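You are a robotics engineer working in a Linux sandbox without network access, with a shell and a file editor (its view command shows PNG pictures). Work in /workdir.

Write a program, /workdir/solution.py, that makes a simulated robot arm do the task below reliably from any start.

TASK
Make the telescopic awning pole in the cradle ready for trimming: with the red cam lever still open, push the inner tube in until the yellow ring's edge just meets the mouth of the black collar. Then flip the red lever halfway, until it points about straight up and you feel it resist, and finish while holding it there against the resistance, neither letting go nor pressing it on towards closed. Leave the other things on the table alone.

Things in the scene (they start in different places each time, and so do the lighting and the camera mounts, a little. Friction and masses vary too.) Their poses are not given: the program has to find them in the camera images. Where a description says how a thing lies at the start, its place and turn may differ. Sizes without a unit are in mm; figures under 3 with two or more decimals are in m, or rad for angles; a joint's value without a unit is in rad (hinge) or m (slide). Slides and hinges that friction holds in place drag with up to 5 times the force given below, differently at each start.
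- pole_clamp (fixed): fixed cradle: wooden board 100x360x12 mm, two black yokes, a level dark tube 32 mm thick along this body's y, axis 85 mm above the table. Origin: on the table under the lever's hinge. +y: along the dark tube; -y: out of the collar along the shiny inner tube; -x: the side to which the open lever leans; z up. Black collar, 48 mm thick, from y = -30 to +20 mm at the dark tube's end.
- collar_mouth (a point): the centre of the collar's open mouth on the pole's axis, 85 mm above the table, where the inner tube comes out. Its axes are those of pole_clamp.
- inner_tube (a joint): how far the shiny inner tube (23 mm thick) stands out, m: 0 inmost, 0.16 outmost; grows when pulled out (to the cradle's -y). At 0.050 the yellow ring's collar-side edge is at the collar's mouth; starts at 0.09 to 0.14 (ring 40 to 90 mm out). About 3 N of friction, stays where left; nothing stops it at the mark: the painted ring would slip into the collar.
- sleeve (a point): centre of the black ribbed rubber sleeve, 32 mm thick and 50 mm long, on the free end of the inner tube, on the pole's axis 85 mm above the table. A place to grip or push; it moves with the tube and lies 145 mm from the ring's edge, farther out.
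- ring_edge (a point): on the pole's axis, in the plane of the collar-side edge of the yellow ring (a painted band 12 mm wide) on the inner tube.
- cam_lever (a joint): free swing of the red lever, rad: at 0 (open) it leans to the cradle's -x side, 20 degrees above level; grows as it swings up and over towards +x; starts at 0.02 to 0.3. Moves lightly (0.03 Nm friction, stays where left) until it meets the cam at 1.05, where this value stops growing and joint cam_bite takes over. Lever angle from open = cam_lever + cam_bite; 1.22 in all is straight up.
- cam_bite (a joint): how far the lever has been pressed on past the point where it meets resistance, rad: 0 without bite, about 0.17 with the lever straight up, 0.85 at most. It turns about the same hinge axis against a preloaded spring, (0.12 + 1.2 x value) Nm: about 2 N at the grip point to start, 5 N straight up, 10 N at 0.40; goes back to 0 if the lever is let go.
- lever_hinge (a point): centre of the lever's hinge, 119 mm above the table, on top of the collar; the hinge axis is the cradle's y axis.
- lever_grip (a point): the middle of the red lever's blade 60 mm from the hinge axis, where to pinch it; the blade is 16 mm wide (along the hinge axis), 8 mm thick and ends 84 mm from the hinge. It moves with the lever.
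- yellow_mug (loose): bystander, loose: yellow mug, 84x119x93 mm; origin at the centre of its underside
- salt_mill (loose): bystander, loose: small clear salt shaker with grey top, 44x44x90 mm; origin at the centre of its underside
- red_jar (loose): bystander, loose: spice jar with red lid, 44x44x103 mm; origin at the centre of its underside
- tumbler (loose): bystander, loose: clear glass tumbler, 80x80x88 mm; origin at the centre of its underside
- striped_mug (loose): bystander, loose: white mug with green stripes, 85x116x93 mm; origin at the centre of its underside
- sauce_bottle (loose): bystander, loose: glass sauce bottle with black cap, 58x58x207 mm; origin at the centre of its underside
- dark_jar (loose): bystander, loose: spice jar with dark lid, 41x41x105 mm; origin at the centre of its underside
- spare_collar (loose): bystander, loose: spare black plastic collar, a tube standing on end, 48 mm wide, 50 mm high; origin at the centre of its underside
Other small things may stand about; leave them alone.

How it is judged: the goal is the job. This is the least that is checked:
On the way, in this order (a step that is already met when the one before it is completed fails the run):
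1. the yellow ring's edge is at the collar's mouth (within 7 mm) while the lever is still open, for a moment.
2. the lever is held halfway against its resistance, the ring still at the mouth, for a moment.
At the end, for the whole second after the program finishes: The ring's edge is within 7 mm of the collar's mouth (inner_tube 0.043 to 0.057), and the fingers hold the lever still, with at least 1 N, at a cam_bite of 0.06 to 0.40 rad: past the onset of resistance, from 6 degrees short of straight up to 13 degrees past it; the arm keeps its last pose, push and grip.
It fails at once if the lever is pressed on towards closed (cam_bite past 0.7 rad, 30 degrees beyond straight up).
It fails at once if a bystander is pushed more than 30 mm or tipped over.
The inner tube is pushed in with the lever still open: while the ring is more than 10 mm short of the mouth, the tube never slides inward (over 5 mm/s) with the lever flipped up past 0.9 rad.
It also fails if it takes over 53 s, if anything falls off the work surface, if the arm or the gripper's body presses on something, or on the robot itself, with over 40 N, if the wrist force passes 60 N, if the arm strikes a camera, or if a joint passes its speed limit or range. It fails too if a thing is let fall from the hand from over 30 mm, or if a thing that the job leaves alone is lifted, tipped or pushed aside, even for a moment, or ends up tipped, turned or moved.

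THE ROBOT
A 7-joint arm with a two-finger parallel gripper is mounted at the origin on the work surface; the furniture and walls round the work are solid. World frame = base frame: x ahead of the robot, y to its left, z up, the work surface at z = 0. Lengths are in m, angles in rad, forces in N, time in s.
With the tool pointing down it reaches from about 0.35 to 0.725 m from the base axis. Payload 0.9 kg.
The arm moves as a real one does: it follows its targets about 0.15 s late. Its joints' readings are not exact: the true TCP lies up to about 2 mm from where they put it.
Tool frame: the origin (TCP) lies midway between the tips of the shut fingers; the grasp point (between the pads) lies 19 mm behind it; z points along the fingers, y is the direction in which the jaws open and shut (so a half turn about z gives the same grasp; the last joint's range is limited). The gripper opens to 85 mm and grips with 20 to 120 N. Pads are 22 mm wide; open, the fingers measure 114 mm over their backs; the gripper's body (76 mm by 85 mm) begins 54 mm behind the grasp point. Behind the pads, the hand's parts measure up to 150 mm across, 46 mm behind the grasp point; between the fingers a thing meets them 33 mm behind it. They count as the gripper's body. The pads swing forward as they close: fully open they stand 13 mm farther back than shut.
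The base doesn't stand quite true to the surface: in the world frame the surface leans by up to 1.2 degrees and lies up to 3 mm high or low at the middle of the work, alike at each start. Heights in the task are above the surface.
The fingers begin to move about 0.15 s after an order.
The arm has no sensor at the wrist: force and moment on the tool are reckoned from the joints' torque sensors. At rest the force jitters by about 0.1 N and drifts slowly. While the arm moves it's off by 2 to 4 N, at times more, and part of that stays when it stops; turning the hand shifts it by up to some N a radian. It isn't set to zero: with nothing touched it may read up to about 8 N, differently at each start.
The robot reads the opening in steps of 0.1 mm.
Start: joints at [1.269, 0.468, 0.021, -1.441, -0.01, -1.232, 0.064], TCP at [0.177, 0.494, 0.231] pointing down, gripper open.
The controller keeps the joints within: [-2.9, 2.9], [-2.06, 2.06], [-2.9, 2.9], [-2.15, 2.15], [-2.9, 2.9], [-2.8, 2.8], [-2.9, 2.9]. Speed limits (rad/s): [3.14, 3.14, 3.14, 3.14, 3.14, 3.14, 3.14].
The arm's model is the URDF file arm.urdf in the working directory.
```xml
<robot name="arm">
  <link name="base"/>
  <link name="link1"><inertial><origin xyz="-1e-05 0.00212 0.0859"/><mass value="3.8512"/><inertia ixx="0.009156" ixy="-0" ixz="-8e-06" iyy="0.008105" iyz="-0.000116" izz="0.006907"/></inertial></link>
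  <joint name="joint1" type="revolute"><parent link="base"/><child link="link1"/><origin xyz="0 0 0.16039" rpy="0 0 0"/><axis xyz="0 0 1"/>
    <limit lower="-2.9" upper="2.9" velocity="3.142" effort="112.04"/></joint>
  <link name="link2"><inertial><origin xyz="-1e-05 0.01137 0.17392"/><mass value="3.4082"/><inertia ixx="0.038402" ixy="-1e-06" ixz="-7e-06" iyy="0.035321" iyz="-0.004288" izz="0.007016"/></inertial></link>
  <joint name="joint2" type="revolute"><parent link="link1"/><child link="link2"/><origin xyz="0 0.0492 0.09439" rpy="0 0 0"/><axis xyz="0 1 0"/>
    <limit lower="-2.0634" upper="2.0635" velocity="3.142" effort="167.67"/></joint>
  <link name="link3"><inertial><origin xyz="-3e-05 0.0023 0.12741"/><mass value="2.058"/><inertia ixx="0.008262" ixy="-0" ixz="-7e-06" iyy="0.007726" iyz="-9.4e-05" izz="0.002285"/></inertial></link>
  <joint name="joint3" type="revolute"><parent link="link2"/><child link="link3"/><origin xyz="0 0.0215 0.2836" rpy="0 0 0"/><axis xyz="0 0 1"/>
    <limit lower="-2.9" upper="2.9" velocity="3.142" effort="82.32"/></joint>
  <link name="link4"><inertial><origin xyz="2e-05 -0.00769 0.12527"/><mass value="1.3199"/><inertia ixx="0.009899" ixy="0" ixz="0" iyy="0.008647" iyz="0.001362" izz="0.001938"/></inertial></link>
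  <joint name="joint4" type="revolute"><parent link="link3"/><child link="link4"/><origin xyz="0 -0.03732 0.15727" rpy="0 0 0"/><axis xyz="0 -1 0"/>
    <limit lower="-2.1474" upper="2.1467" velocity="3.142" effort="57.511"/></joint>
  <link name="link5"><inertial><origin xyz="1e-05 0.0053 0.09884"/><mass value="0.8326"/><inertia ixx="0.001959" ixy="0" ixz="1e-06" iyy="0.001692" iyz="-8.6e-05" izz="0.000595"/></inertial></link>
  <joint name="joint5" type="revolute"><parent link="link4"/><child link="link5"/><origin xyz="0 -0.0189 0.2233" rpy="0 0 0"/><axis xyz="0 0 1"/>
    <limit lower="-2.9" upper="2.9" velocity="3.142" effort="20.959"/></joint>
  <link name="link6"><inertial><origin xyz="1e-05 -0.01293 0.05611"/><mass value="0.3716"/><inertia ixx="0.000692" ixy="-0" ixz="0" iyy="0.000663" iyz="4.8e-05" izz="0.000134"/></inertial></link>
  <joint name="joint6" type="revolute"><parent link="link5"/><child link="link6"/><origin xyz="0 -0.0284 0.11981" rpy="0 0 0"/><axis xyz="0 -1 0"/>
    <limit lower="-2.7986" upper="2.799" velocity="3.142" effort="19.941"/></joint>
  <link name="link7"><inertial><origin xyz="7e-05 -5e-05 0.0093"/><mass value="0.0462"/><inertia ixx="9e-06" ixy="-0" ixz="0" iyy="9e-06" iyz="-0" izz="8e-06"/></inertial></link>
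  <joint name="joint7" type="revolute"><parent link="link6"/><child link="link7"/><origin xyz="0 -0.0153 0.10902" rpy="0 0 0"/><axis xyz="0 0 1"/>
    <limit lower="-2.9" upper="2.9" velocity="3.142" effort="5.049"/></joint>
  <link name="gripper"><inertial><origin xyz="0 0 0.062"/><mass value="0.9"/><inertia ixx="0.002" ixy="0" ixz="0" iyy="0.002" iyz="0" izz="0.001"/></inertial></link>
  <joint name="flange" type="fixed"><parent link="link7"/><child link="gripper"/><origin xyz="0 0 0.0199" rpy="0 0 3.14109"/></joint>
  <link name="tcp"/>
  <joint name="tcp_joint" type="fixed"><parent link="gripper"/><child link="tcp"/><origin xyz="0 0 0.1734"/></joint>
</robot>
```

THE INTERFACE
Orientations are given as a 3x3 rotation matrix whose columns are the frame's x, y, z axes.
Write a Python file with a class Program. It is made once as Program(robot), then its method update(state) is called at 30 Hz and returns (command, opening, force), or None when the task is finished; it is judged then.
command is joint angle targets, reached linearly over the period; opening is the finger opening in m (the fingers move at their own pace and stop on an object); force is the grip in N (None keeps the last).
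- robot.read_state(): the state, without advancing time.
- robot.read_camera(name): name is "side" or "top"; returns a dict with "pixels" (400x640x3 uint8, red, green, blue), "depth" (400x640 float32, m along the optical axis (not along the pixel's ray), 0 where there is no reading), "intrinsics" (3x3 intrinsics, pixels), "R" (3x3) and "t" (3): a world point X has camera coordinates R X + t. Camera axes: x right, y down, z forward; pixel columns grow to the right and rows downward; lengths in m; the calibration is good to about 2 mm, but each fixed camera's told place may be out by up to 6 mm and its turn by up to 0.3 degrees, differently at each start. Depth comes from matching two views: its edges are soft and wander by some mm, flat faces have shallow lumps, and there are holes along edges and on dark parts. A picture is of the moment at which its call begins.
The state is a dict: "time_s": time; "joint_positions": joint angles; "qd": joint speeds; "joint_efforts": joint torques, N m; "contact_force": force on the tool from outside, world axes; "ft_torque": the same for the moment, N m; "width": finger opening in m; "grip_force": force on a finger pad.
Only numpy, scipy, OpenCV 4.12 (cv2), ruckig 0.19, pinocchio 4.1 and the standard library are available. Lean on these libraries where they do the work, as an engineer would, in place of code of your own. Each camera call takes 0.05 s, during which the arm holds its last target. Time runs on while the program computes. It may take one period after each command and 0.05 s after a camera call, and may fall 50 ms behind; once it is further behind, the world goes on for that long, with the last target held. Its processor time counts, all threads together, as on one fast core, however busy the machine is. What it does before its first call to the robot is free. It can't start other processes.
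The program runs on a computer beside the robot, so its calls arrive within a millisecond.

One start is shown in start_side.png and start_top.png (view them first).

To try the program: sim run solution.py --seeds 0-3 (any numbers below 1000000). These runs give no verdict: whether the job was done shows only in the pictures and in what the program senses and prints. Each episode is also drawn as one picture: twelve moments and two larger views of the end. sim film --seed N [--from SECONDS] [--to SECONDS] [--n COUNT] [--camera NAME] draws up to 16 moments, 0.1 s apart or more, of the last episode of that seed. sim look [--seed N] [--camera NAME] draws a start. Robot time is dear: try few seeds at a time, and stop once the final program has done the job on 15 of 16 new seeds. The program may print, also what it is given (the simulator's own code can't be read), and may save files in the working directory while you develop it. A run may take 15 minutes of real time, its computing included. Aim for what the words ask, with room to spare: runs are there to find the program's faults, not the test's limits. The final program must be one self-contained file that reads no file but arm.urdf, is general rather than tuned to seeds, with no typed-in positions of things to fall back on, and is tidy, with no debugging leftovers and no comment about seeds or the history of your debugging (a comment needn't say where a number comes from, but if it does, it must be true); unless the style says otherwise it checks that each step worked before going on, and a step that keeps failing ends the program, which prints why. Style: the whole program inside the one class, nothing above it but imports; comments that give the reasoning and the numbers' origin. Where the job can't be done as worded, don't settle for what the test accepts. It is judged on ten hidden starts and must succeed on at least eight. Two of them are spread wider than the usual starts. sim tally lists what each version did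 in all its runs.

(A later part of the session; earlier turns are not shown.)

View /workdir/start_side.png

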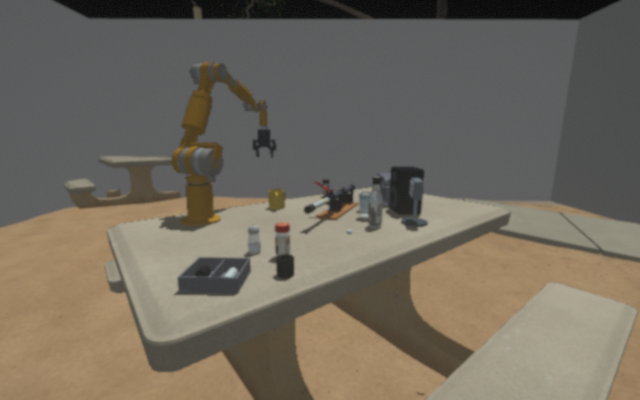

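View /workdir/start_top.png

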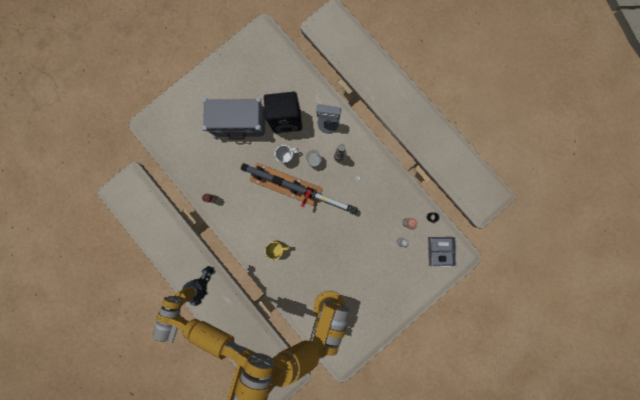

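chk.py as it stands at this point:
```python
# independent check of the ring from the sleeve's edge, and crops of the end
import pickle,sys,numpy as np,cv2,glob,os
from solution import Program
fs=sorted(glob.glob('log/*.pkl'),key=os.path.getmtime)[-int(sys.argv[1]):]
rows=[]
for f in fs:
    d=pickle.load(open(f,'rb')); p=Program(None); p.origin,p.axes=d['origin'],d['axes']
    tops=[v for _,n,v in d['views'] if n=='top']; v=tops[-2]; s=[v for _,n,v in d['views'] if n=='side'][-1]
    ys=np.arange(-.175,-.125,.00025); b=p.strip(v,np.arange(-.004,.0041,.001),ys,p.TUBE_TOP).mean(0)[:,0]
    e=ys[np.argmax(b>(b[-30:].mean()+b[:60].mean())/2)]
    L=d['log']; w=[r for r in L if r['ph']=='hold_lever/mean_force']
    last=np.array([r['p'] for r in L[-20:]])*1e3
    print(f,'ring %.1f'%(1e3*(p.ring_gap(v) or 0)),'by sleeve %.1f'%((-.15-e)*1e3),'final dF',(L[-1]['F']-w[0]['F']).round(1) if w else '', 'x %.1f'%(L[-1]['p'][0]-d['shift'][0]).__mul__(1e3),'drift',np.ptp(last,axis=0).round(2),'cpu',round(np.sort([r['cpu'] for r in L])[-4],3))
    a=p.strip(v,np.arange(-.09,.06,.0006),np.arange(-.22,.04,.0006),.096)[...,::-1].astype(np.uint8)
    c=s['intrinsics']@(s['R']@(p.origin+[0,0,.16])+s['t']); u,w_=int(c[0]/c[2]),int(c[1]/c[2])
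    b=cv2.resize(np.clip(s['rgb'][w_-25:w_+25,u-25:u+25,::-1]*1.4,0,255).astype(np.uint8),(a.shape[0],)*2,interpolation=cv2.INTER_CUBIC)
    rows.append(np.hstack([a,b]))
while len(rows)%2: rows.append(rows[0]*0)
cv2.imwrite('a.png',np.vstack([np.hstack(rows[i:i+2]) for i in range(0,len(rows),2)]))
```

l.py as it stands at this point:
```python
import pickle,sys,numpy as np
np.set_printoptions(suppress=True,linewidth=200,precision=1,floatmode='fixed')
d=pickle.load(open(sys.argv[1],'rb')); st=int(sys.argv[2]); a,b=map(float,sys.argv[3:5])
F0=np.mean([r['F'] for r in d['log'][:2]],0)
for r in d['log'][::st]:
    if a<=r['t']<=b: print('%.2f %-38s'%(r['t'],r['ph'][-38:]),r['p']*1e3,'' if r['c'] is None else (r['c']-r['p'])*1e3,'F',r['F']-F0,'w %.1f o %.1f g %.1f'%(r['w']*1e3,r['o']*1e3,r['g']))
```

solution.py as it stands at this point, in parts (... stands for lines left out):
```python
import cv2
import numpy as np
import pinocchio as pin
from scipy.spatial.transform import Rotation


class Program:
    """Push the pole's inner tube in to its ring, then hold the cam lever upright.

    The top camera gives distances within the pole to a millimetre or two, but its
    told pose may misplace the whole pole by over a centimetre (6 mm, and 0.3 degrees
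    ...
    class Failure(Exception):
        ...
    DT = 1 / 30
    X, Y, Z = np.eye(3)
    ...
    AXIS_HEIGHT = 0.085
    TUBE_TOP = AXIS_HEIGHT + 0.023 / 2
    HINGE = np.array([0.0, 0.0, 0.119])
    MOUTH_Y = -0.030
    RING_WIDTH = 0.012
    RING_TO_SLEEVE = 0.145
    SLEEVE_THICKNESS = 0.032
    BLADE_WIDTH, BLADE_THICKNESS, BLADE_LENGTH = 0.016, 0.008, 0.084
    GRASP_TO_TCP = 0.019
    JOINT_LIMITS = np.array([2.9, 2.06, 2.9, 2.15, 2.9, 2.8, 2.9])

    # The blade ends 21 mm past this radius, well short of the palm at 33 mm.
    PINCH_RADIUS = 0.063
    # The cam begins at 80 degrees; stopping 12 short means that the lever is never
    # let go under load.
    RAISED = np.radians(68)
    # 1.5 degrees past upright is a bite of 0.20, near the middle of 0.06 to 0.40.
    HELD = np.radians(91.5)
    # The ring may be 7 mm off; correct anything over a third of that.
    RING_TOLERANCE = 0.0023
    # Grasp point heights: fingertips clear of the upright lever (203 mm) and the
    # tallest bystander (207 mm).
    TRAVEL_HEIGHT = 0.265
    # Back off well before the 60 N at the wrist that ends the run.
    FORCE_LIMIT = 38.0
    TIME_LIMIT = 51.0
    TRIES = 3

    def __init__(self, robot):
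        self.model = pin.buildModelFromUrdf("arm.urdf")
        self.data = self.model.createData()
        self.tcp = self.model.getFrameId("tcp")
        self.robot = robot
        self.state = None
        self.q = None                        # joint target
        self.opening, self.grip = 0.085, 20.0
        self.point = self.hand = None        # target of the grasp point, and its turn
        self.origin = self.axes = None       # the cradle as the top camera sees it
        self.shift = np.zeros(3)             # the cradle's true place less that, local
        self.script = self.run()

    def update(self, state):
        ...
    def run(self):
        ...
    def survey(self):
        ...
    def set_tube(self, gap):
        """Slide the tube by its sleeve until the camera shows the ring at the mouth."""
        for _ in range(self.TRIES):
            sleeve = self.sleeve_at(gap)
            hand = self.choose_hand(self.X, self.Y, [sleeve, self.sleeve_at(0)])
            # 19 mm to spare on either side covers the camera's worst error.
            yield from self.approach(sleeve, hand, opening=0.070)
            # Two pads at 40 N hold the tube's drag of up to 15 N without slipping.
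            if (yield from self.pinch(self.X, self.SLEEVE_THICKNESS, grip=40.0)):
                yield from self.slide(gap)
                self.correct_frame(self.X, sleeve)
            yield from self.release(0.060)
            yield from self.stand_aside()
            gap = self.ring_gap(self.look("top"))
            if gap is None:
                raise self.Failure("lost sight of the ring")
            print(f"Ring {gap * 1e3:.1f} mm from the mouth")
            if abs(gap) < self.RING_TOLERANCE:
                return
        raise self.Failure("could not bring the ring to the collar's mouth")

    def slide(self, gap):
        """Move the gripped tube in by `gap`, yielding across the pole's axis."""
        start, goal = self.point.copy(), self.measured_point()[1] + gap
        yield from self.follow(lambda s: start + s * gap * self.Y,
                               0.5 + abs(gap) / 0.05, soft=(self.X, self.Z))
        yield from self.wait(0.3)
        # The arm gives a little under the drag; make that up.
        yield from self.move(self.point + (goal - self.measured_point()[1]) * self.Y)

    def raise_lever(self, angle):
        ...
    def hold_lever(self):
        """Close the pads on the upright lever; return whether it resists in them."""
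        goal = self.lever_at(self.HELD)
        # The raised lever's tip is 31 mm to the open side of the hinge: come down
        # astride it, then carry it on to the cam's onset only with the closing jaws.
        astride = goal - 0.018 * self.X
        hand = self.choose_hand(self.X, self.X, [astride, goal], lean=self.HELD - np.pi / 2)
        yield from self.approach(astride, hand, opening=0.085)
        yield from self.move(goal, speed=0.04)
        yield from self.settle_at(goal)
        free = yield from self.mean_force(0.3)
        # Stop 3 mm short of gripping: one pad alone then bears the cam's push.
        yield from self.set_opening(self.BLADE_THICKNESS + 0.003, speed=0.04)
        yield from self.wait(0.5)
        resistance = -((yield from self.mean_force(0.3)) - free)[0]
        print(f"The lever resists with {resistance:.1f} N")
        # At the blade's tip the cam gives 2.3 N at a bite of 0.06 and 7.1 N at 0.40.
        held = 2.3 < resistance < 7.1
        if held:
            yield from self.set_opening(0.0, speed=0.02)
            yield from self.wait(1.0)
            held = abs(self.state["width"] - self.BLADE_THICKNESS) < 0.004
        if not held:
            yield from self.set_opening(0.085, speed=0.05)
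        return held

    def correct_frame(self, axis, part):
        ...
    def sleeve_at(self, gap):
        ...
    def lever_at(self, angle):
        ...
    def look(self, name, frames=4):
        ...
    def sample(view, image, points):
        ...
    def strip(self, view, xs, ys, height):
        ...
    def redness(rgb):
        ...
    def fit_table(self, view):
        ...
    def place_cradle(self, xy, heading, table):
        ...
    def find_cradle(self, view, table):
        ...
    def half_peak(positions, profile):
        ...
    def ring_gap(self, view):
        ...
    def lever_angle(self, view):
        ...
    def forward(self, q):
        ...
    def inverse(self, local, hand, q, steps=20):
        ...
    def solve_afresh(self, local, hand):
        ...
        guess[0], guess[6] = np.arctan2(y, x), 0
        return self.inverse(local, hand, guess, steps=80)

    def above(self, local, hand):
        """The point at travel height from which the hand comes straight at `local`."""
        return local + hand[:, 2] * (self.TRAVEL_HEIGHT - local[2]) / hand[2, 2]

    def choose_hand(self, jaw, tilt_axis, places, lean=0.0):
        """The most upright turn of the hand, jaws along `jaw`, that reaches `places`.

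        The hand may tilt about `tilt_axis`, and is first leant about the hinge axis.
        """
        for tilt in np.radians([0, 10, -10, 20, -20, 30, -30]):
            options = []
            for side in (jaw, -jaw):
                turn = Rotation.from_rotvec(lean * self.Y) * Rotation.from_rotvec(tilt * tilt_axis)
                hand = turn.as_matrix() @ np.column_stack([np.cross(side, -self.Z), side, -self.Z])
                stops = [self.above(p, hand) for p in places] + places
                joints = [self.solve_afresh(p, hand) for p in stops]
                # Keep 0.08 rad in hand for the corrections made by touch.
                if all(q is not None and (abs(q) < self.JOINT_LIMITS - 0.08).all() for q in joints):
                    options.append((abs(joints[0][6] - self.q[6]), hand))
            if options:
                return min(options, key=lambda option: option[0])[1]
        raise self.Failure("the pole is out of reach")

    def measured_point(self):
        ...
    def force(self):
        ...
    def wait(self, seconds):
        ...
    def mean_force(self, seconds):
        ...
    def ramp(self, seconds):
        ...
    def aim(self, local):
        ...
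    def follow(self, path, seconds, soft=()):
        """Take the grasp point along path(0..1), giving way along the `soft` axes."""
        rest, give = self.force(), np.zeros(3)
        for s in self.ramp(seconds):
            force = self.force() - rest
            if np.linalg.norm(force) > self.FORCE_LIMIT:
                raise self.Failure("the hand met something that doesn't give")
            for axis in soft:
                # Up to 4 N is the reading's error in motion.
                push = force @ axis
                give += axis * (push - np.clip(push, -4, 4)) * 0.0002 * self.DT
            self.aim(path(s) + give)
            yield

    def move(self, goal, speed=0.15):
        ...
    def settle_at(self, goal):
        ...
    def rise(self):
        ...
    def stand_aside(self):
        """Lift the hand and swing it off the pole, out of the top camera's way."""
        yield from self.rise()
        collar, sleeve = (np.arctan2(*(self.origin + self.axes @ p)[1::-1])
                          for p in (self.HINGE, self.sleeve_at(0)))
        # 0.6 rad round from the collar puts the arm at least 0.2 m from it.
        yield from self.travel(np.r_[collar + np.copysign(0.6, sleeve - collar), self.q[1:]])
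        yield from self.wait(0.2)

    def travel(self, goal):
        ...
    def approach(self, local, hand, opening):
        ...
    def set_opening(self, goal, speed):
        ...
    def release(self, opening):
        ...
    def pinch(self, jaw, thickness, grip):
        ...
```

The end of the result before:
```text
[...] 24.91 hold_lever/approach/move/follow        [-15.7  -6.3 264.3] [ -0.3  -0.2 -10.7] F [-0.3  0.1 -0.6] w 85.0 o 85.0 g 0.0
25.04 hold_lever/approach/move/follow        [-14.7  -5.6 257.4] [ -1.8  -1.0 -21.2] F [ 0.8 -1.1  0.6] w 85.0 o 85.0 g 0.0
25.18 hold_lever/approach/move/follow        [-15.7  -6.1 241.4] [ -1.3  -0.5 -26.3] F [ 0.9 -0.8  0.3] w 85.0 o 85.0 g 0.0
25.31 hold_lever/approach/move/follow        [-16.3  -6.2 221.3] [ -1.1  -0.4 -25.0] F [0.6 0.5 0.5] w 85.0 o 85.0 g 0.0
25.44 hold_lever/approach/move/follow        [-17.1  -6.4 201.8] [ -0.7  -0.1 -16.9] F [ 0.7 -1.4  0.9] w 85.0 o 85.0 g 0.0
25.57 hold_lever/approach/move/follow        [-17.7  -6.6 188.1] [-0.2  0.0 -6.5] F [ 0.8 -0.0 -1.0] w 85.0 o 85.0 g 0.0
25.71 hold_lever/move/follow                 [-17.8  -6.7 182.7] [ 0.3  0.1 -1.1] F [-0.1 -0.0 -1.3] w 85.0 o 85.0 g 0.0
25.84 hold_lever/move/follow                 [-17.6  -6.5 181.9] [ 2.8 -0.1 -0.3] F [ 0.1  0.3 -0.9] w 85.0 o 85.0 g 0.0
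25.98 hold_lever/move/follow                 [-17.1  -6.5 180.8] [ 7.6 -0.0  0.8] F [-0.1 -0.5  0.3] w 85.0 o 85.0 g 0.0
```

```bash
cd /workdir; python3 - <<'E'
s=open('solution.py').read()
def rep(a,b):
    global s
    assert s.count(a)==1,a
    s=s.replace(a,b)
rep(", lean=self.HELD - np.pi / 2)",")")
rep("places, lean=0.0):","places):")
rep("""reaches `places`.

        The hand may tilt about `tilt_axis`, and is first leant about the hinge axis.
        \"\"\"""","""reaches `places`.

        At the edges of the arm's reach the hand tilts about `tilt_axis`.
        \"\"\"""")
rep("""                turn = Rotation.from_rotvec(lean * self.Y) * Rotation.from_rotvec(tilt * tilt_axis)
                hand = turn.as_matrix() @ np.column_stack([np.cross(side, -self.Z), side, -self.Z])
""","""                upright = np.column_stack([np.cross(side, -self.Z), side, -self.Z])
                hand = pin.exp3(tilt * tilt_axis) @ upright
""")
rep("from scipy.spatial.transform import Rotation\n","")
rep("""    # 1.5 degrees past upright is a bite of 0.20, near the middle of 0.06 to 0.40.
    HELD = np.radians(91.5)
    # The ring may be 7 mm off; correct anything over a third of that.
    RING_TOLERANCE = 0.0023
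""","""    # Upright is a bite of 0.17, of 0.06 to 0.40 allowed. Aiming 2 degrees past it
    # allows for the arm's give and keeps the arm leaning on the lever.
    HELD = np.radians(92)
    # The ring may be 7 mm off, and the camera may misjudge it by about 2 mm.
    RING_TOLERANCE = 0.003
""")
rep("FORCE_LIMIT = 38.0","FORCE_LIMIT = 45.0")
rep("""            # Two pads at 40 N hold the tube's drag of up to 15 N without slipping.
            if (yield from self.pinch(self.X, self.SLEEVE_THICKNESS, grip=40.0)):""","""            # Two pads at 25 N carry the tube's drag of up to 15 N at a friction of 0.3.
            if (yield from self.pinch(self.X, self.SLEEVE_THICKNESS, grip=25.0)):""")
rep("0.5 + abs(gap) / 0.05, soft","0.8 + abs(gap) / 0.035, soft")
rep("""                # Up to 4 N is the reading's error in motion.
""","""                # Up to 4 N is the reading's error in motion. Beyond it, yield at 0.25 mm/s
                # a newton: slow enough not to ring with the arm's lag of 0.15 s.
""")
rep("* 0.0002 *","* 0.00025 *")
rep("        # 0.6 rad round from the collar puts the arm at least 0.2 m from it.","        # 0.6 rad round from the collar puts the arm some 0.25 m from it.")
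rep("""        # The raised lever's tip is 31 mm to the open side of the hinge: come down
        # astride it, then carry it on to the cam's onset only with the closing jaws.
""","""        # The raised lever's tip is 31 mm to the open side of the hinge: come down
        # astride it, then move over the hinge and let the closing jaws bring it up.
""")
rep("self.grip = 0.085, 20.0","self.grip = 0.085, 20.0")
open('solution.py','w').write(s)
E
cat solution.py devtail.py > dev.py; sim run dev.py --seeds 112,109,129,106; python3 chk.py 4
```

View /workdir/a.png

```text
seed 112: ran (34.18 s, 0.15 s of it while the program computed)
  peaks (forces smoothed over 0.04 s; joint_speed as a share of its limit): {'wrist_N': 28.09, 'joint_speed': 0.48}
  printed:
    Ring 42.7 mm out, lever 27 deg above level
    Ring -0.3 mm from the mouth
    The lever resists with 4.3 N
    log/448_178.pkl shift [-1.5 -6.4 -0.6] yaw -7.5 w 0.007699999999999999 grip 20.960942432284355
seed 109: ran (35.28 s, 0.05 s of it while the program computed)
  peaks (forces smoothed over 0.04 s; joint_speed as a share of its limit): {'wrist_N': 18.78, 'joint_speed': 0.5}
  printed:
    Ring 70.0 mm out, lever 24 deg above level
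    Ring -0.8 mm from the mouth
    The lever resists with 2.8 N
    log/607_31.pkl shift [-3.2  7.6  5.9] yaw -26.0 w 0.00784 grip 21.215501111000776
seed 129: ran (35.17 s)
  peaks (forces smoothed over 0.04 s; joint_speed as a share of its limit): {'wrist_N': 13.48, 'joint_speed': 0.5}
  printed:
    Ring 79.2 mm out, lever 34 deg above level
    Ring -1.5 mm from the mouth
    The lever resists with 6.7 N
    log/541_12.pkl shift [ 2.7  0.1 -0.8] yaw 27.0 w 0.007699999999999999 grip 20.97777172923088
seed 106: ran (34.64 s, 0.11 s of it while the program computed)
  peaks (forces smoothed over 0.04 s; joint_speed as a share of its limit): {'wrist_N': 13.28, 'joint_speed': 0.48}
  printed:
    Ring 87.2 mm out, lever 22 deg above level
    Ring 0.7 mm from the mouth
    The lever resists with 4.1 N
    log/588_113.pkl shift [-0.2  2.4  0.9] yaw -16.8 w 0.007699999999999999 grip 21.058995723724365
seed 106 drawn, picture: /workdir/pics/film_18_106.png
seed 109 drawn, picture: /workdir/pics/film_18_109.png
seed 112 drawn, picture: /workdir/pics/film_18_112.png
seed 129 drawn, picture: /workdir/pics/film_18_129.png
4 run
log/448_178.pkl ring -0.3 by sleeve 1.5 final dF [-8.7  4.2  9. ] x 0.9 drift [0.03 0.04 0.03] cpu 0.001
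log/588_113.pkl ring 0.7 by sleeve 1.5 final dF [-9.4  2.1  8.2] x 0.7 drift [0.02 0.03 0.03] cpu 0.001
log/607_31.pkl ring -0.8 by sleeve 1.5 final dF [-6.7  0.9  6.7] x 1.2 drift [0.03 0.05 0.04] cpu 0.001
log/541_12.pkl ring -1.5 by sleeve -0.3 final dF [-9.6 -0.9  8.8] x 0.6 drift [0.03 0.02 0.03] cpu 0.001
```

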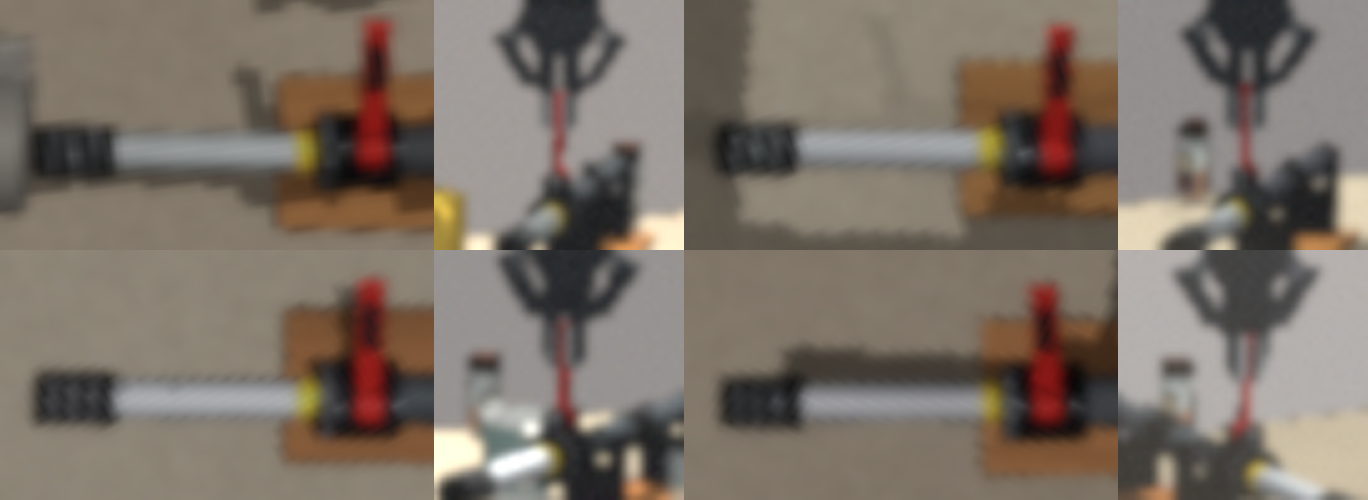

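```bash
cd /workdir; for f in 607_31 541_12; do python3 l.py log/$f.pkl 4 27 36 | grep -v approach| cut -c1-170; echo; done; python3 l.py log/448_178.pkl 3 7.2 10.6
```

```text
27.55 hold_lever/move/follow                 [-19.5   8.2 188.5] [ 1.1 -0.5 -0.6] F [ 0.1 -0.4  1.0] w 85.0 o 85.0 g 0.0
27.68 hold_lever/move/follow                 [-19.0   7.9 188.0] [ 4.1 -0.2 -0.1] F [0.0 0.1 0.9] w 85.0 o 85.0 g 0.0
27.82 hold_lever/move/follow                 [-16.6   7.5 186.9] [7.3 0.1 1.0] F [-0.4  0.2  0.9] w 85.0 o 85.0 g 0.0
27.95 hold_lever/move/follow                 [-11.1   7.7 187.5] [ 7.0 -0.0  0.5] F [ 0.0 -0.5  1.1] w 85.0 o 85.0 g 0.0
28.08 hold_lever/move/follow                 [ -5.5   7.7 187.6] [ 4.2 -0.0  0.4] F [ 0.0 -0.1  0.7] w 85.0 o 85.0 g 0.0
28.22 hold_lever/settle_at/wait              [ -2.1   7.7 187.6] [ 1.1 -0.0  0.3] F [-0.5  0.6  1.0] w 85.0 o 85.0 g 0.0
28.35 hold_lever/settle_at/wait              [ -1.2   7.7 187.7] [ 0.2 -0.1  0.2] F [-0.6  0.5  0.3] w 85.0 o 85.0 g 0.0
28.48 hold_lever/settle_at/wait              [ -1.2   7.7 187.9] [ 0.1 -0.1  0.0] F [-0.5  0.3  0.4] w 85.0 o 85.0 g 0.0
28.62 hold_lever/settle_at/move/follow       [ -1.1   7.8 187.9] [ 0.1 -0.1  0.0] F [-0.8  0.3  0.1] w 85.0 o 85.0 g 0.0
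28.75 hold_lever/settle_at/move/follow       [ -1.1   7.8 187.9] [ 0.2 -0.2 -0.0] F [-0.5  0.2  0.2] w 85.0 o 85.0 g 0.0
28.88 hold_lever/settle_at/wait              [ -1.1   7.8 188.0] [ 0.1 -0.3 -0.1] F [-0.7  0.1  0.7] w 85.0 o 85.0 g 0.0
29.02 hold_lever/settle_at/wait              [ -1.0   7.8 188.0] [ 0.1 -0.3 -0.1] F [-0.5 -0.1  0.6] w 85.0 o 85.0 g 0.0
29.15 hold_lever/mean_force                  [ -1.0   7.7 188.0] [ 0.1 -0.2 -0.1] F [-0.6 -0.1  0.4] w 85.0 o 85.0 g 0.0
29.28 hold_lever/mean_force                  [ -0.9   7.6 187.8] [ 0.0 -0.0  0.2] F [-1.0 -0.2  0.0] w 85.0 o 85.0 g 0.0
29.42 hold_lever/mean_force                  [ -0.9   7.6 187.8] [ 0.0 -0.0  0.2] F [-1.0 -0.4 -0.1] w 85.0 o 85.0 g 0.0
29.55 hold_lever/set_opening                 [ -0.9   7.6 187.8] [ 0.0 -0.0  0.2] F [-1.0 -0.2 -0.0] w 85.0 o 79.7 g 0.0
29.68 hold_lever/set_opening                 [ -0.9   7.6 187.8] [ 0.0 -0.0  0.2] F [-1.2 -0.3  0.2] w 81.5 o 74.3 g 0.0
29.82 hold_lever/set_opening                 [ -1.6   7.3 187.8] [0.6 0.3 0.1] F [-3.3 -1.0  2.4] w 76.2 o 69.0 g 1.7
29.95 hold_lever/set_opening                 [ -1.5   7.2 187.8] [0.6 0.3 0.2] F [-2.9 -0.7  2.6] w 70.8 o 63.7 g 1.6
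30.08 hold_lever/set_opening                 [ -1.5   7.2 187.8] [0.6 0.3 0.2] F [-2.9 -0.7  2.3] w 65.5 o 58.3 g 1.5
30.22 hold_lever/set_opening                 [ -1.5   7.3 187.8] [0.6 0.3 0.2] F [-2.5 -0.7  2.1] w 60.2 o 53.0 g 1.4
30.35 hold_lever/set_opening                 [ -1.4   7.1 187.8] [0.5 0.5 0.1] F [-2.6 -0.8  2.0] w 54.9 o 47.7 g 1.3
30.48 hold_lever/set_opening                 [ -1.4   7.0 187.8] [0.5 0.5 0.1] F [-2.3 -1.0  2.3] w 49.6 o 42.3 g 1.2
30.62 hold_lever/set_opening                 [ -1.4   7.0 187.8] [0.5 0.6 0.1] F [-2.2 -0.8  2.6] w 44.2 o 37.0 g 1.2
30.75 hold_lever/set_opening                 [ -1.4   7.0 187.8] [0.5 0.5 0.1] F [-2.1 -0.8  2.4] w 38.8 o 31.7 g 1.1
30.88 hold_lever/set_opening                 [ -1.4   7.0 187.8] [0.5 0.6 0.1] F [-1.9 -0.7  2.1] w 33.5 o 26.3 g 1.1
31.02 hold_lever/set_opening                 [ -1.4   7.0 187.8] [0.5 0.6 0.1] F [-2.8 -0.8  2.4] w 28.1 o 21.0 g 1.4
31.15 hold_lever/set_opening                 [ -1.4   7.0 187.8] [0.5 0.6 0.1] F [-3.0 -0.1  3.5] w 22.8 o 15.7 g 1.6
31.28 hold_lever/set_opening                 [ -1.5   7.0 187.8] [0.5 0.6 0.1] F [-3.5 -0.4  3.5] w 17.5 o 11.0 g 1.8
31.42 hold_lever/wait                        [ -1.5   7.0 187.8] [0.6 0.6 0.1] F [-4.0 -0.6  3.7] w 12.2 o 11.0 g 2.0
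31.55 hold_lever/wait                        [ -1.5   6.9 187.8] [0.6 0.6 0.1] F [-3.8 -0.7  4.2] w 11.1 o 11.0 g 2.1
31.68 hold_lever/wait                        [ -1.5   7.0 187.8] [0.6 0.6 0.1] F [-3.9 -1.0  4.0] w 11.1 o 11.0 g 2.1
31.82 hold_lever/mean_force                  [ -1.5   6.9 187.8] [0.6 0.6 0.1] F [-3.7 -1.0  4.0] w 11.1 o 11.0 g 2.1
31.95 hold_lever/mean_force                  [ -1.5   7.0 187.8] [0.6 0.6 0.1] F [-3.9 -0.9  4.1] w 11.1 o 11.0 g 2.1
32.08 hold_lever/mean_force                  [ -1.5   7.0 187.8] [0.6 0.6 0.1] F [-3.9 -0.9  4.1] w 11.1 o 11.0 g 2.1
32.22 hold_lever/set_opening                 [ -1.5   7.0 187.8] [0.6 0.6 0.1] F [-3.7 -0.9  4.1] w 11.1 o 8.3 g 2.1
32.35 hold_lever/set_opening                 [ -1.6   6.9 187.8] [0.7 0.6 0.1] F [-5.5 -0.9  5.5] w 9.2 o 5.7 g 2.8
32.48 hold_lever/set_opening                 [ -2.0   6.8 187.8] [1.1 0.8 0.1] F [-7.6  0.8  7.3] w 7.8 o 3.0 g 21.2
32.62 hold_lever/set_opening                 [ -2.0   6.8 187.8] [1.1 0.8 0.1] F [-7.6  0.7  7.1] w 7.8 o 0.3 g 21.2
32.75 hold_lever/wait                        [ -2.0   6.8 187.8] [1.1 0.8 0.1] F [-7.5  0.7  7.2] w 7.8 o 0.0 g 21.2
32.88 hold_lever/wait                        [ -2.0   6.8 187.8] [1.1 0.8 0.1] F [-7.5  0.8  7.1] w 7.8 o 0.0 g 21.2
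33.02 hold_lever/wait                        [ -2.0   6.8 187.8] [1.1 0.8 0.1] F [-7.6  0.9  7.1] w 7.8 o 0.0 g 21.2
33.15 hold_lever/wait                        [ -2.0   6.8 187.8] [1.1 0.8 0.1] F [-7.5  0.8  7.0] w 7.8 o 0.0 g 21.2
33.28 hold_lever/wait                        [ -2.0   6.8 187.8] [1.1 0.8 0.1] F [-7.5  0.8  7.2] w 7.8 o 0.0 g 21.2
33.42 hold_lever/wait                        [ -2.0   6.8 187.8] [1.1 0.8 0.1] F [-7.4  0.7  7.1] w 7.8 o 0.0 g 21.2
33.55 hold_lever/wait                        [ -2.0   6.8 187.8] [1.1 0.8 0.1] F [-7.5  0.7  7.2] w 7.8 o 0.0 g 21.2
33.68                                        [ -2.0   6.8 187.8] [1.1 0.8 0.1] F [-7.4  0.8  7.1] w 7.8 o 0.0 g 21.2

27.37 hold_lever/move/follow                 [-13.0   0.8 182.8] [-0.0 -0.8 -1.7] F [ 3.0  0.4 -0.2] w 85.0 o 85.0 g 0.0
27.50 hold_lever/move/follow                 [-12.7   0.4 181.6] [ 1.7 -0.4 -0.5] F [3.2 0.4 0.6] w 85.0 o 85.0 g 0.0
27.63 hold_lever/move/follow                 [-12.7   0.4 180.5] [ 6.4 -0.3  0.6] F [3.2 0.5 0.8] w 85.0 o 85.0 g 0.0
27.77 hold_lever/move/follow                 [ -8.3   0.1 180.4] [ 7.7 -0.0  0.7] F [2.1 1.1 1.5] w 85.0 o 85.0 g 0.0
27.90 hold_lever/move/follow                 [ -2.3  -0.0 180.8] [5.9 0.1 0.3] F [ 2.6 -0.5  0.3] w 85.0 o 85.0 g 0.0
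28.03 hold_lever/move/follow                 [  2.4   0.0 180.8] [2.5 0.0 0.3] F [ 2.4  0.0 -1.0] w 85.0 o 85.0 g 0.0
28.17 hold_lever/settle_at/wait              [  4.4   0.1 180.9] [ 0.4 -0.0  0.2] F [ 2.1 -0.6 -0.7] w 85.0 o 85.0 g 0.0
28.30 hold_lever/settle_at/wait              [  4.7   0.1 181.1] [ 0.1 -0.0  0.1] F [ 1.7 -0.5 -0.7] w 85.0 o 85.0 g 0.0
28.43 hold_lever/settle_at/move/follow       [  4.8   0.0 181.1] [ 0.1  0.0 -0.0] F [ 2.1 -0.4 -0.7] w 85.0 o 85.0 g 0.0
28.57 hold_lever/settle_at/move/follow       [  4.9   0.1 181.1] [ 0.0 -0.1 -0.0] F [ 2.5 -1.0 -0.4] w 85.0 o 85.0 g 0.0
28.70 hold_lever/settle_at/move/follow       [  5.0   0.2 181.2] [-0.0 -0.1 -0.1] F [ 2.7 -0.9 -0.2] w 85.0 o 85.0 g 0.0
28.83 hold_lever/settle_at/wait              [  5.0   0.2 181.2] [-0.1 -0.1 -0.1] F [ 2.7 -0.7 -0.1] w 85.0 o 85.0 g 0.0
28.97 hold_lever/settle_at/wait              [  5.0   0.2 181.2] [-0.1 -0.1 -0.1] F [ 2.7 -0.8 -0.2] w 85.0 o 85.0 g 0.0
29.10 hold_lever/mean_force                  [  5.0   0.2 181.0] [-0.1 -0.1  0.1] F [ 2.8 -1.1 -0.3] w 85.0 o 85.0 g 0.0
29.23 hold_lever/mean_force                  [  5.1   0.3 181.0] [-0.1 -0.2  0.2] F [ 2.9 -1.2 -0.2] w 85.0 o 85.0 g 0.0
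29.37 hold_lever/set_opening                 [  5.1   0.3 181.0] [-0.1 -0.3  0.1] F [ 2.8 -1.2 -0.2] w 85.0 o 82.3 g 0.0
29.50 hold_lever/set_opening                 [  5.1   0.4 181.0] [-0.1 -0.3  0.1] F [ 2.6 -1.1 -0.1] w 84.1 o 77.0 g 0.0
29.63 hold_lever/set_opening                 [  4.1   0.4 181.1] [ 0.8 -0.3  0.1] F [-1.8 -0.3  3.2] w 78.8 o 71.7 g 1.9
29.77 hold_lever/set_opening                 [  4.1   0.4 181.0] [ 0.8 -0.3  0.1] F [-1.5 -0.4  2.7] w 73.5 o 66.3 g 1.7
29.90 hold_lever/set_opening                 [  4.1   0.4 181.0] [ 0.8 -0.3  0.1] F [-1.0 -0.2  2.6] w 68.2 o 61.0 g 1.6
30.03 hold_lever/set_opening                 [  4.1   0.4 181.0] [ 0.8 -0.3  0.1] F [-0.7 -0.0  2.3] w 62.9 o 55.7 g 1.4
30.17 hold_lever/set_opening                 [  4.2   0.4 181.0] [ 0.8 -0.3  0.1] F [-0.4  0.0  2.1] w 57.5 o 50.3 g 1.3
30.30 hold_lever/set_opening                 [  4.2   0.4 181.0] [ 0.8 -0.3  0.1] F [-0.1 -0.0  2.1] w 52.2 o 45.0 g 1.3
30.43 hold_lever/set_opening                 [  4.2   0.4 181.0] [ 0.8 -0.3  0.1] F [-0.2  0.2  2.1] w 46.9 o 39.7 g 1.2
30.57 hold_lever/set_opening                 [  4.2   0.4 181.0] [ 0.8 -0.3  0.1] F [0.2 0.2 2.3] w 41.6 o 34.3 g 1.1
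30.70 hold_lever/set_opening                 [  4.2   0.4 181.0] [ 0.8 -0.3  0.1] F [0.1 0.1 2.0] w 36.1 o 29.0 g 1.0
30.83 hold_lever/set_opening                 [  4.2   0.4 181.1] [ 0.8 -0.3  0.1] F [-0.9  0.8  3.0] w 30.8 o 23.7 g 1.4
30.97 hold_lever/set_opening                 [  4.1   0.4 181.0] [ 0.8 -0.3  0.1] F [-2.2 -0.0  3.3] w 25.5 o 18.3 g 1.6
31.10 hold_lever/set_opening                 [  4.1   0.4 181.1] [ 0.8 -0.3  0.1] F [-2.7 -0.5  3.2] w 20.2 o 13.0 g 1.8
31.23 hold_lever/wait                        [  4.1   0.4 181.0] [ 0.8 -0.3  0.1] F [-3.7 -0.1  3.6] w 14.8 o 11.0 g 2.0
31.37 hold_lever/wait                        [  4.1   0.4 181.1] [ 0.8 -0.3  0.1] F [-4.1 -0.3  4.3] w 11.1 o 11.0 g 2.3
31.50 hold_lever/wait                        [  4.1   0.4 181.1] [ 0.8 -0.3  0.1] F [-3.8 -0.4  4.3] w 11.1 o 11.0 g 2.3
31.63 hold_lever/wait                        [  4.1   0.3 181.1] [ 0.9 -0.3  0.1] F [-3.8 -0.4  4.3] w 11.1 o 11.0 g 2.3
31.77 hold_lever/mean_force                  [  4.1   0.4 181.1] [ 0.8 -0.3  0.1] F [-3.8 -0.4  4.4] w 11.1 o 11.0 g 2.3
31.90 hold_lever/mean_force                  [  4.1   0.4 181.1] [ 0.8 -0.3  0.1] F [-3.9 -0.4  4.4] w 11.1 o 11.0 g 2.3
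32.03 hold_lever/set_opening                 [  4.1   0.4 181.1] [ 0.8 -0.3  0.1] F [-3.9 -0.3  4.5] w 11.1 o 9.7 g 2.3
32.17 hold_lever/set_opening                 [  4.1   0.3 181.1] [ 0.9 -0.3  0.0] F [-4.7 -0.4  5.0] w 10.6 o 7.0 g 2.6
32.30 hold_lever/set_opening                 [  3.5   0.5 181.1] [ 1.4 -0.4  0.1] F [-7.8 -1.5  8.5] w 8.0 o 4.3 g 8.3
32.43 hold_lever/set_opening                 [  3.3   0.4 181.1] [ 1.7 -0.4  0.0] F [-7.0 -2.1  8.3] w 7.7 o 1.7 g 21.0
32.57 hold_lever/wait                        [  3.3   0.4 181.1] [ 1.7 -0.4  0.0] F [-6.9 -2.0  8.3] w 7.7 o 0.0 g 21.0
32.70 hold_lever/wait                        [  3.3   0.5 181.1] [ 1.7 -0.4  0.0] F [-6.8 -2.0  8.3] w 7.7 o 0.0 g 21.0
32.83 hold_lever/wait                        [  3.3   0.4 181.1] [ 1.7 -0.4  0.0] F [-6.8 -2.1  8.3] w 7.7 o 0.0 g 21.0
32.97 hold_lever/wait                        [  3.3   0.4 181.1] [ 1.7 -0.4  0.0] F [-6.8 -2.0  8.3] w 7.7 o 0.0 g 21.0
33.10 hold_lever/wait                        [  3.3   0.4 181.1] [ 1.7 -0.4  0.0] F [-6.9 -2.0  8.3] w 7.7 o 0.0 g 21.0
33.23 hold_lever/wait                        [  3.3   0.4 181.1] [ 1.7 -0.4  0.0] F [-6.9 -2.1  8.3] w 7.7 o 0.0 g 21.0
33.37 hold_lever/wait                        [  3.3   0.4 181.1] [ 1.7 -0.4  0.0] F [-6.8 -2.0  8.4] w 7.7 o 0.0 g 21.0
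33.50 hold_lever/wait                        [  3.3   0.4 181.1] [ 1.7 -0.4  0.0] F [-6.8 -2.0  8.3] w 7.7 o 0.0 g 21.0

7.25 set_tube/pinch                         [  -1.5 -217.7   83.7] [ 0.3 -0.1  0.7] F [ 1.5 -0.1  0.4] w 33.9 o 29.4 g 0.0
7.35 set_tube/pinch/wait                    [  -1.4 -217.7   83.9] [ 0.2 -0.1  0.5] F [ 1.2 -0.1  0.6] w 31.5 o 0.0 g 14.1
7.45 set_tube/pinch/wait                    [  -1.5 -217.7   84.0] [ 0.3 -0.1  0.5] F [ 2.0 -0.4 -2.5] w 31.2 o 0.0 g 26.2
7.55 set_tube/pinch/wait                    [  -1.5 -217.7   84.0] [ 0.2 -0.1  0.4] F [ 2.3 -0.4 -4.0] w 31.2 o 0.0 g 26.1
7.65 set_tube/pinch/wait                    [  -1.5 -217.7   84.0] [ 0.3 -0.1  0.4] F [ 2.6 -0.5 -5.3] w 31.2 o 0.0 g 25.9
7.75 set_tube/pinch/wait                    [  -1.5 -217.7   84.0] [ 0.2 -0.1  0.4] F [ 2.8 -0.6 -6.3] w 31.2 o 0.0 g 25.8
7.85 set_tube/slide/follow                  [  -1.5 -217.7   84.0] [ 0.3 -0.0  0.4] F [ 3.0 -0.7 -7.2] w 31.2 o 0.0 g 25.7
7.95 set_tube/slide/follow                  [  -1.5 -217.7   84.1] [0.3 0.3 0.4] F [ 3.2 -0.9 -8.0] w 31.2 o 0.0 g 25.7
8.05 set_tube/slide/follow                  [  -1.5 -217.6   84.1] [0.3 1.0 0.4] F [ 3.5 -2.0 -8.8] w 31.2 o 0.0 g 25.6
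8.15 set_tube/slide/follow                  [  -1.5 -217.6   84.1] [0.2 2.2 0.4] F [  2.8  -5.6 -10.2] w 31.2 o 0.0 g 25.7
8.25 set_tube/slide/follow                  [  -1.5 -217.6   84.1] [0.3 4.1 0.3] F [  3.6  -9.7 -12.4] w 31.2 o 0.0 g 25.8
8.35 set_tube/slide/follow                  [  -1.5 -216.7   84.1] [0.3 5.7 0.2] F [  5.5 -10.5 -15.5] w 31.2 o 0.0 g 26.0
8.45 set_tube/slide/follow                  [  -1.5 -214.8   84.1] [0.3 6.7 0.1] F [  5.8 -10.0 -15.2] w 31.2 o 0.0 g 26.1
8.55 set_tube/slide/follow                  [  -1.5 -212.2   84.1] [ 0.3  7.6 -0.0] F [  6.2 -10.0 -16.0] w 31.2 o 0.0 g 26.1
8.65 set_tube/slide/follow                  [  -1.5 -209.2   84.1] [ 0.3  8.2 -0.2] F [  7.8 -10.1 -15.3] w 31.2 o 0.0 g 26.2
8.75 set_tube/slide/follow                  [  -1.5 -205.7   84.1] [ 0.4  8.7 -0.3] F [  8.5 -10.0 -15.6] w 31.2 o 0.0 g 26.2
8.85 set_tube/slide/follow                  [  -1.6 -202.0   84.1] [ 0.4  8.9 -0.4] F [  9.3 -10.5 -16.0] w 31.2 o 0.0 g 26.3
8.95 set_tube/slide/follow                  [  -1.6 -198.1   84.2] [ 0.5  8.8 -0.7] F [ 10.9 -10.4 -21.1] w 31.2 o 0.0 g 26.6
9.05 set_tube/slide/follow                  [  -1.6 -194.3   84.2] [ 0.6  8.5 -1.0] F [ 11.6 -10.3 -24.1] w 31.2 o 0.0 g 27.0
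9.15 set_tube/slide/follow                  [  -1.5 -190.6   84.1] [ 0.7  7.9 -1.2] F [ 10.0  -9.5 -17.9] w 31.2 o 0.0 g 27.5
9.25 set_tube/slide/follow                  [  -1.5 -187.2   84.0] [ 0.7  7.2 -1.2] F [  7.1  -9.4 -14.2] w 31.2 o 0.0 g 27.9
9.35 set_tube/slide/follow                  [  -1.5 -184.2   84.0] [ 0.7  6.3 -1.2] F [  4.9 -11.0 -10.7] w 31.2 o 0.0 g 28.1
9.45 set_tube/slide/follow                  [  -1.5 -181.7   84.0] [ 0.7  5.3 -1.2] F [  5.8 -10.3 -11.0] w 31.2 o 0.0 g 28.1
9.55 set_tube/slide/follow                  [  -1.5 -179.8   84.0] [ 0.7  4.3 -1.2] F [  5.4 -11.6 -11.0] w 31.2 o 0.0 g 28.1
9.65 set_tube/slide/follow                  [  -1.5 -178.5   84.0] [ 0.7  3.4 -1.2] F [  5.7 -10.5 -10.9] w 31.2 o 0.0 g 28.1
9.75 set_tube/slide/follow                  [  -1.5 -177.7   84.0] [ 0.7  2.7 -1.2] F [  5.7 -11.0 -10.0] w 31.2 o 0.0 g 28.2
9.85 set_tube/slide/wait                    [  -1.5 -177.3   84.0] [ 0.7  2.3 -1.2] F [  5.3 -11.4 -10.2] w 31.2 o 0.0 g 28.2
9.95 set_tube/slide/wait                    [  -1.5 -177.3   84.0] [ 0.7  2.3 -1.2] F [  5.3 -11.2 -10.3] w 31.2 o 0.0 g 28.2
10.05 set_tube/slide/wait                    [  -1.5 -177.2   84.0] [ 0.7  2.2 -1.2] F [  5.4 -11.1 -10.5] w 31.2 o 0.0 g 28.2
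10.15 set_tube/slide/move/follow             [  -1.5 -177.2   84.0] [ 0.7  2.4 -1.2] F [  5.3 -11.1 -10.4] w 31.2 o 0.0 g 28.2
10.25 set_tube/slide/move/follow             [  -1.5 -177.2   84.0] [ 0.7  3.4 -1.2] F [  5.3 -11.2 -10.4] w 31.2 o 0.0 g 28.2
10.35 set_tube/slide/move/follow             [  -1.5 -176.8   84.0] [ 0.7  4.0 -1.2] F [  5.5 -10.7 -10.4] w 31.2 o 0.0 g 28.2
10.45 set_tube/release/wait                  [  -1.5 -175.8   84.0] [ 0.6  3.1 -1.2] F [  4.9 -10.0 -10.6] w 31.2 o 60.0 g 28.2
10.55 set_tube/release/wait                  [  -1.5 -175.1   84.0] [ 0.7  2.4 -1.2] F [  5.2  -9.7 -10.4] w 31.2 o 60.0 g 28.2
```

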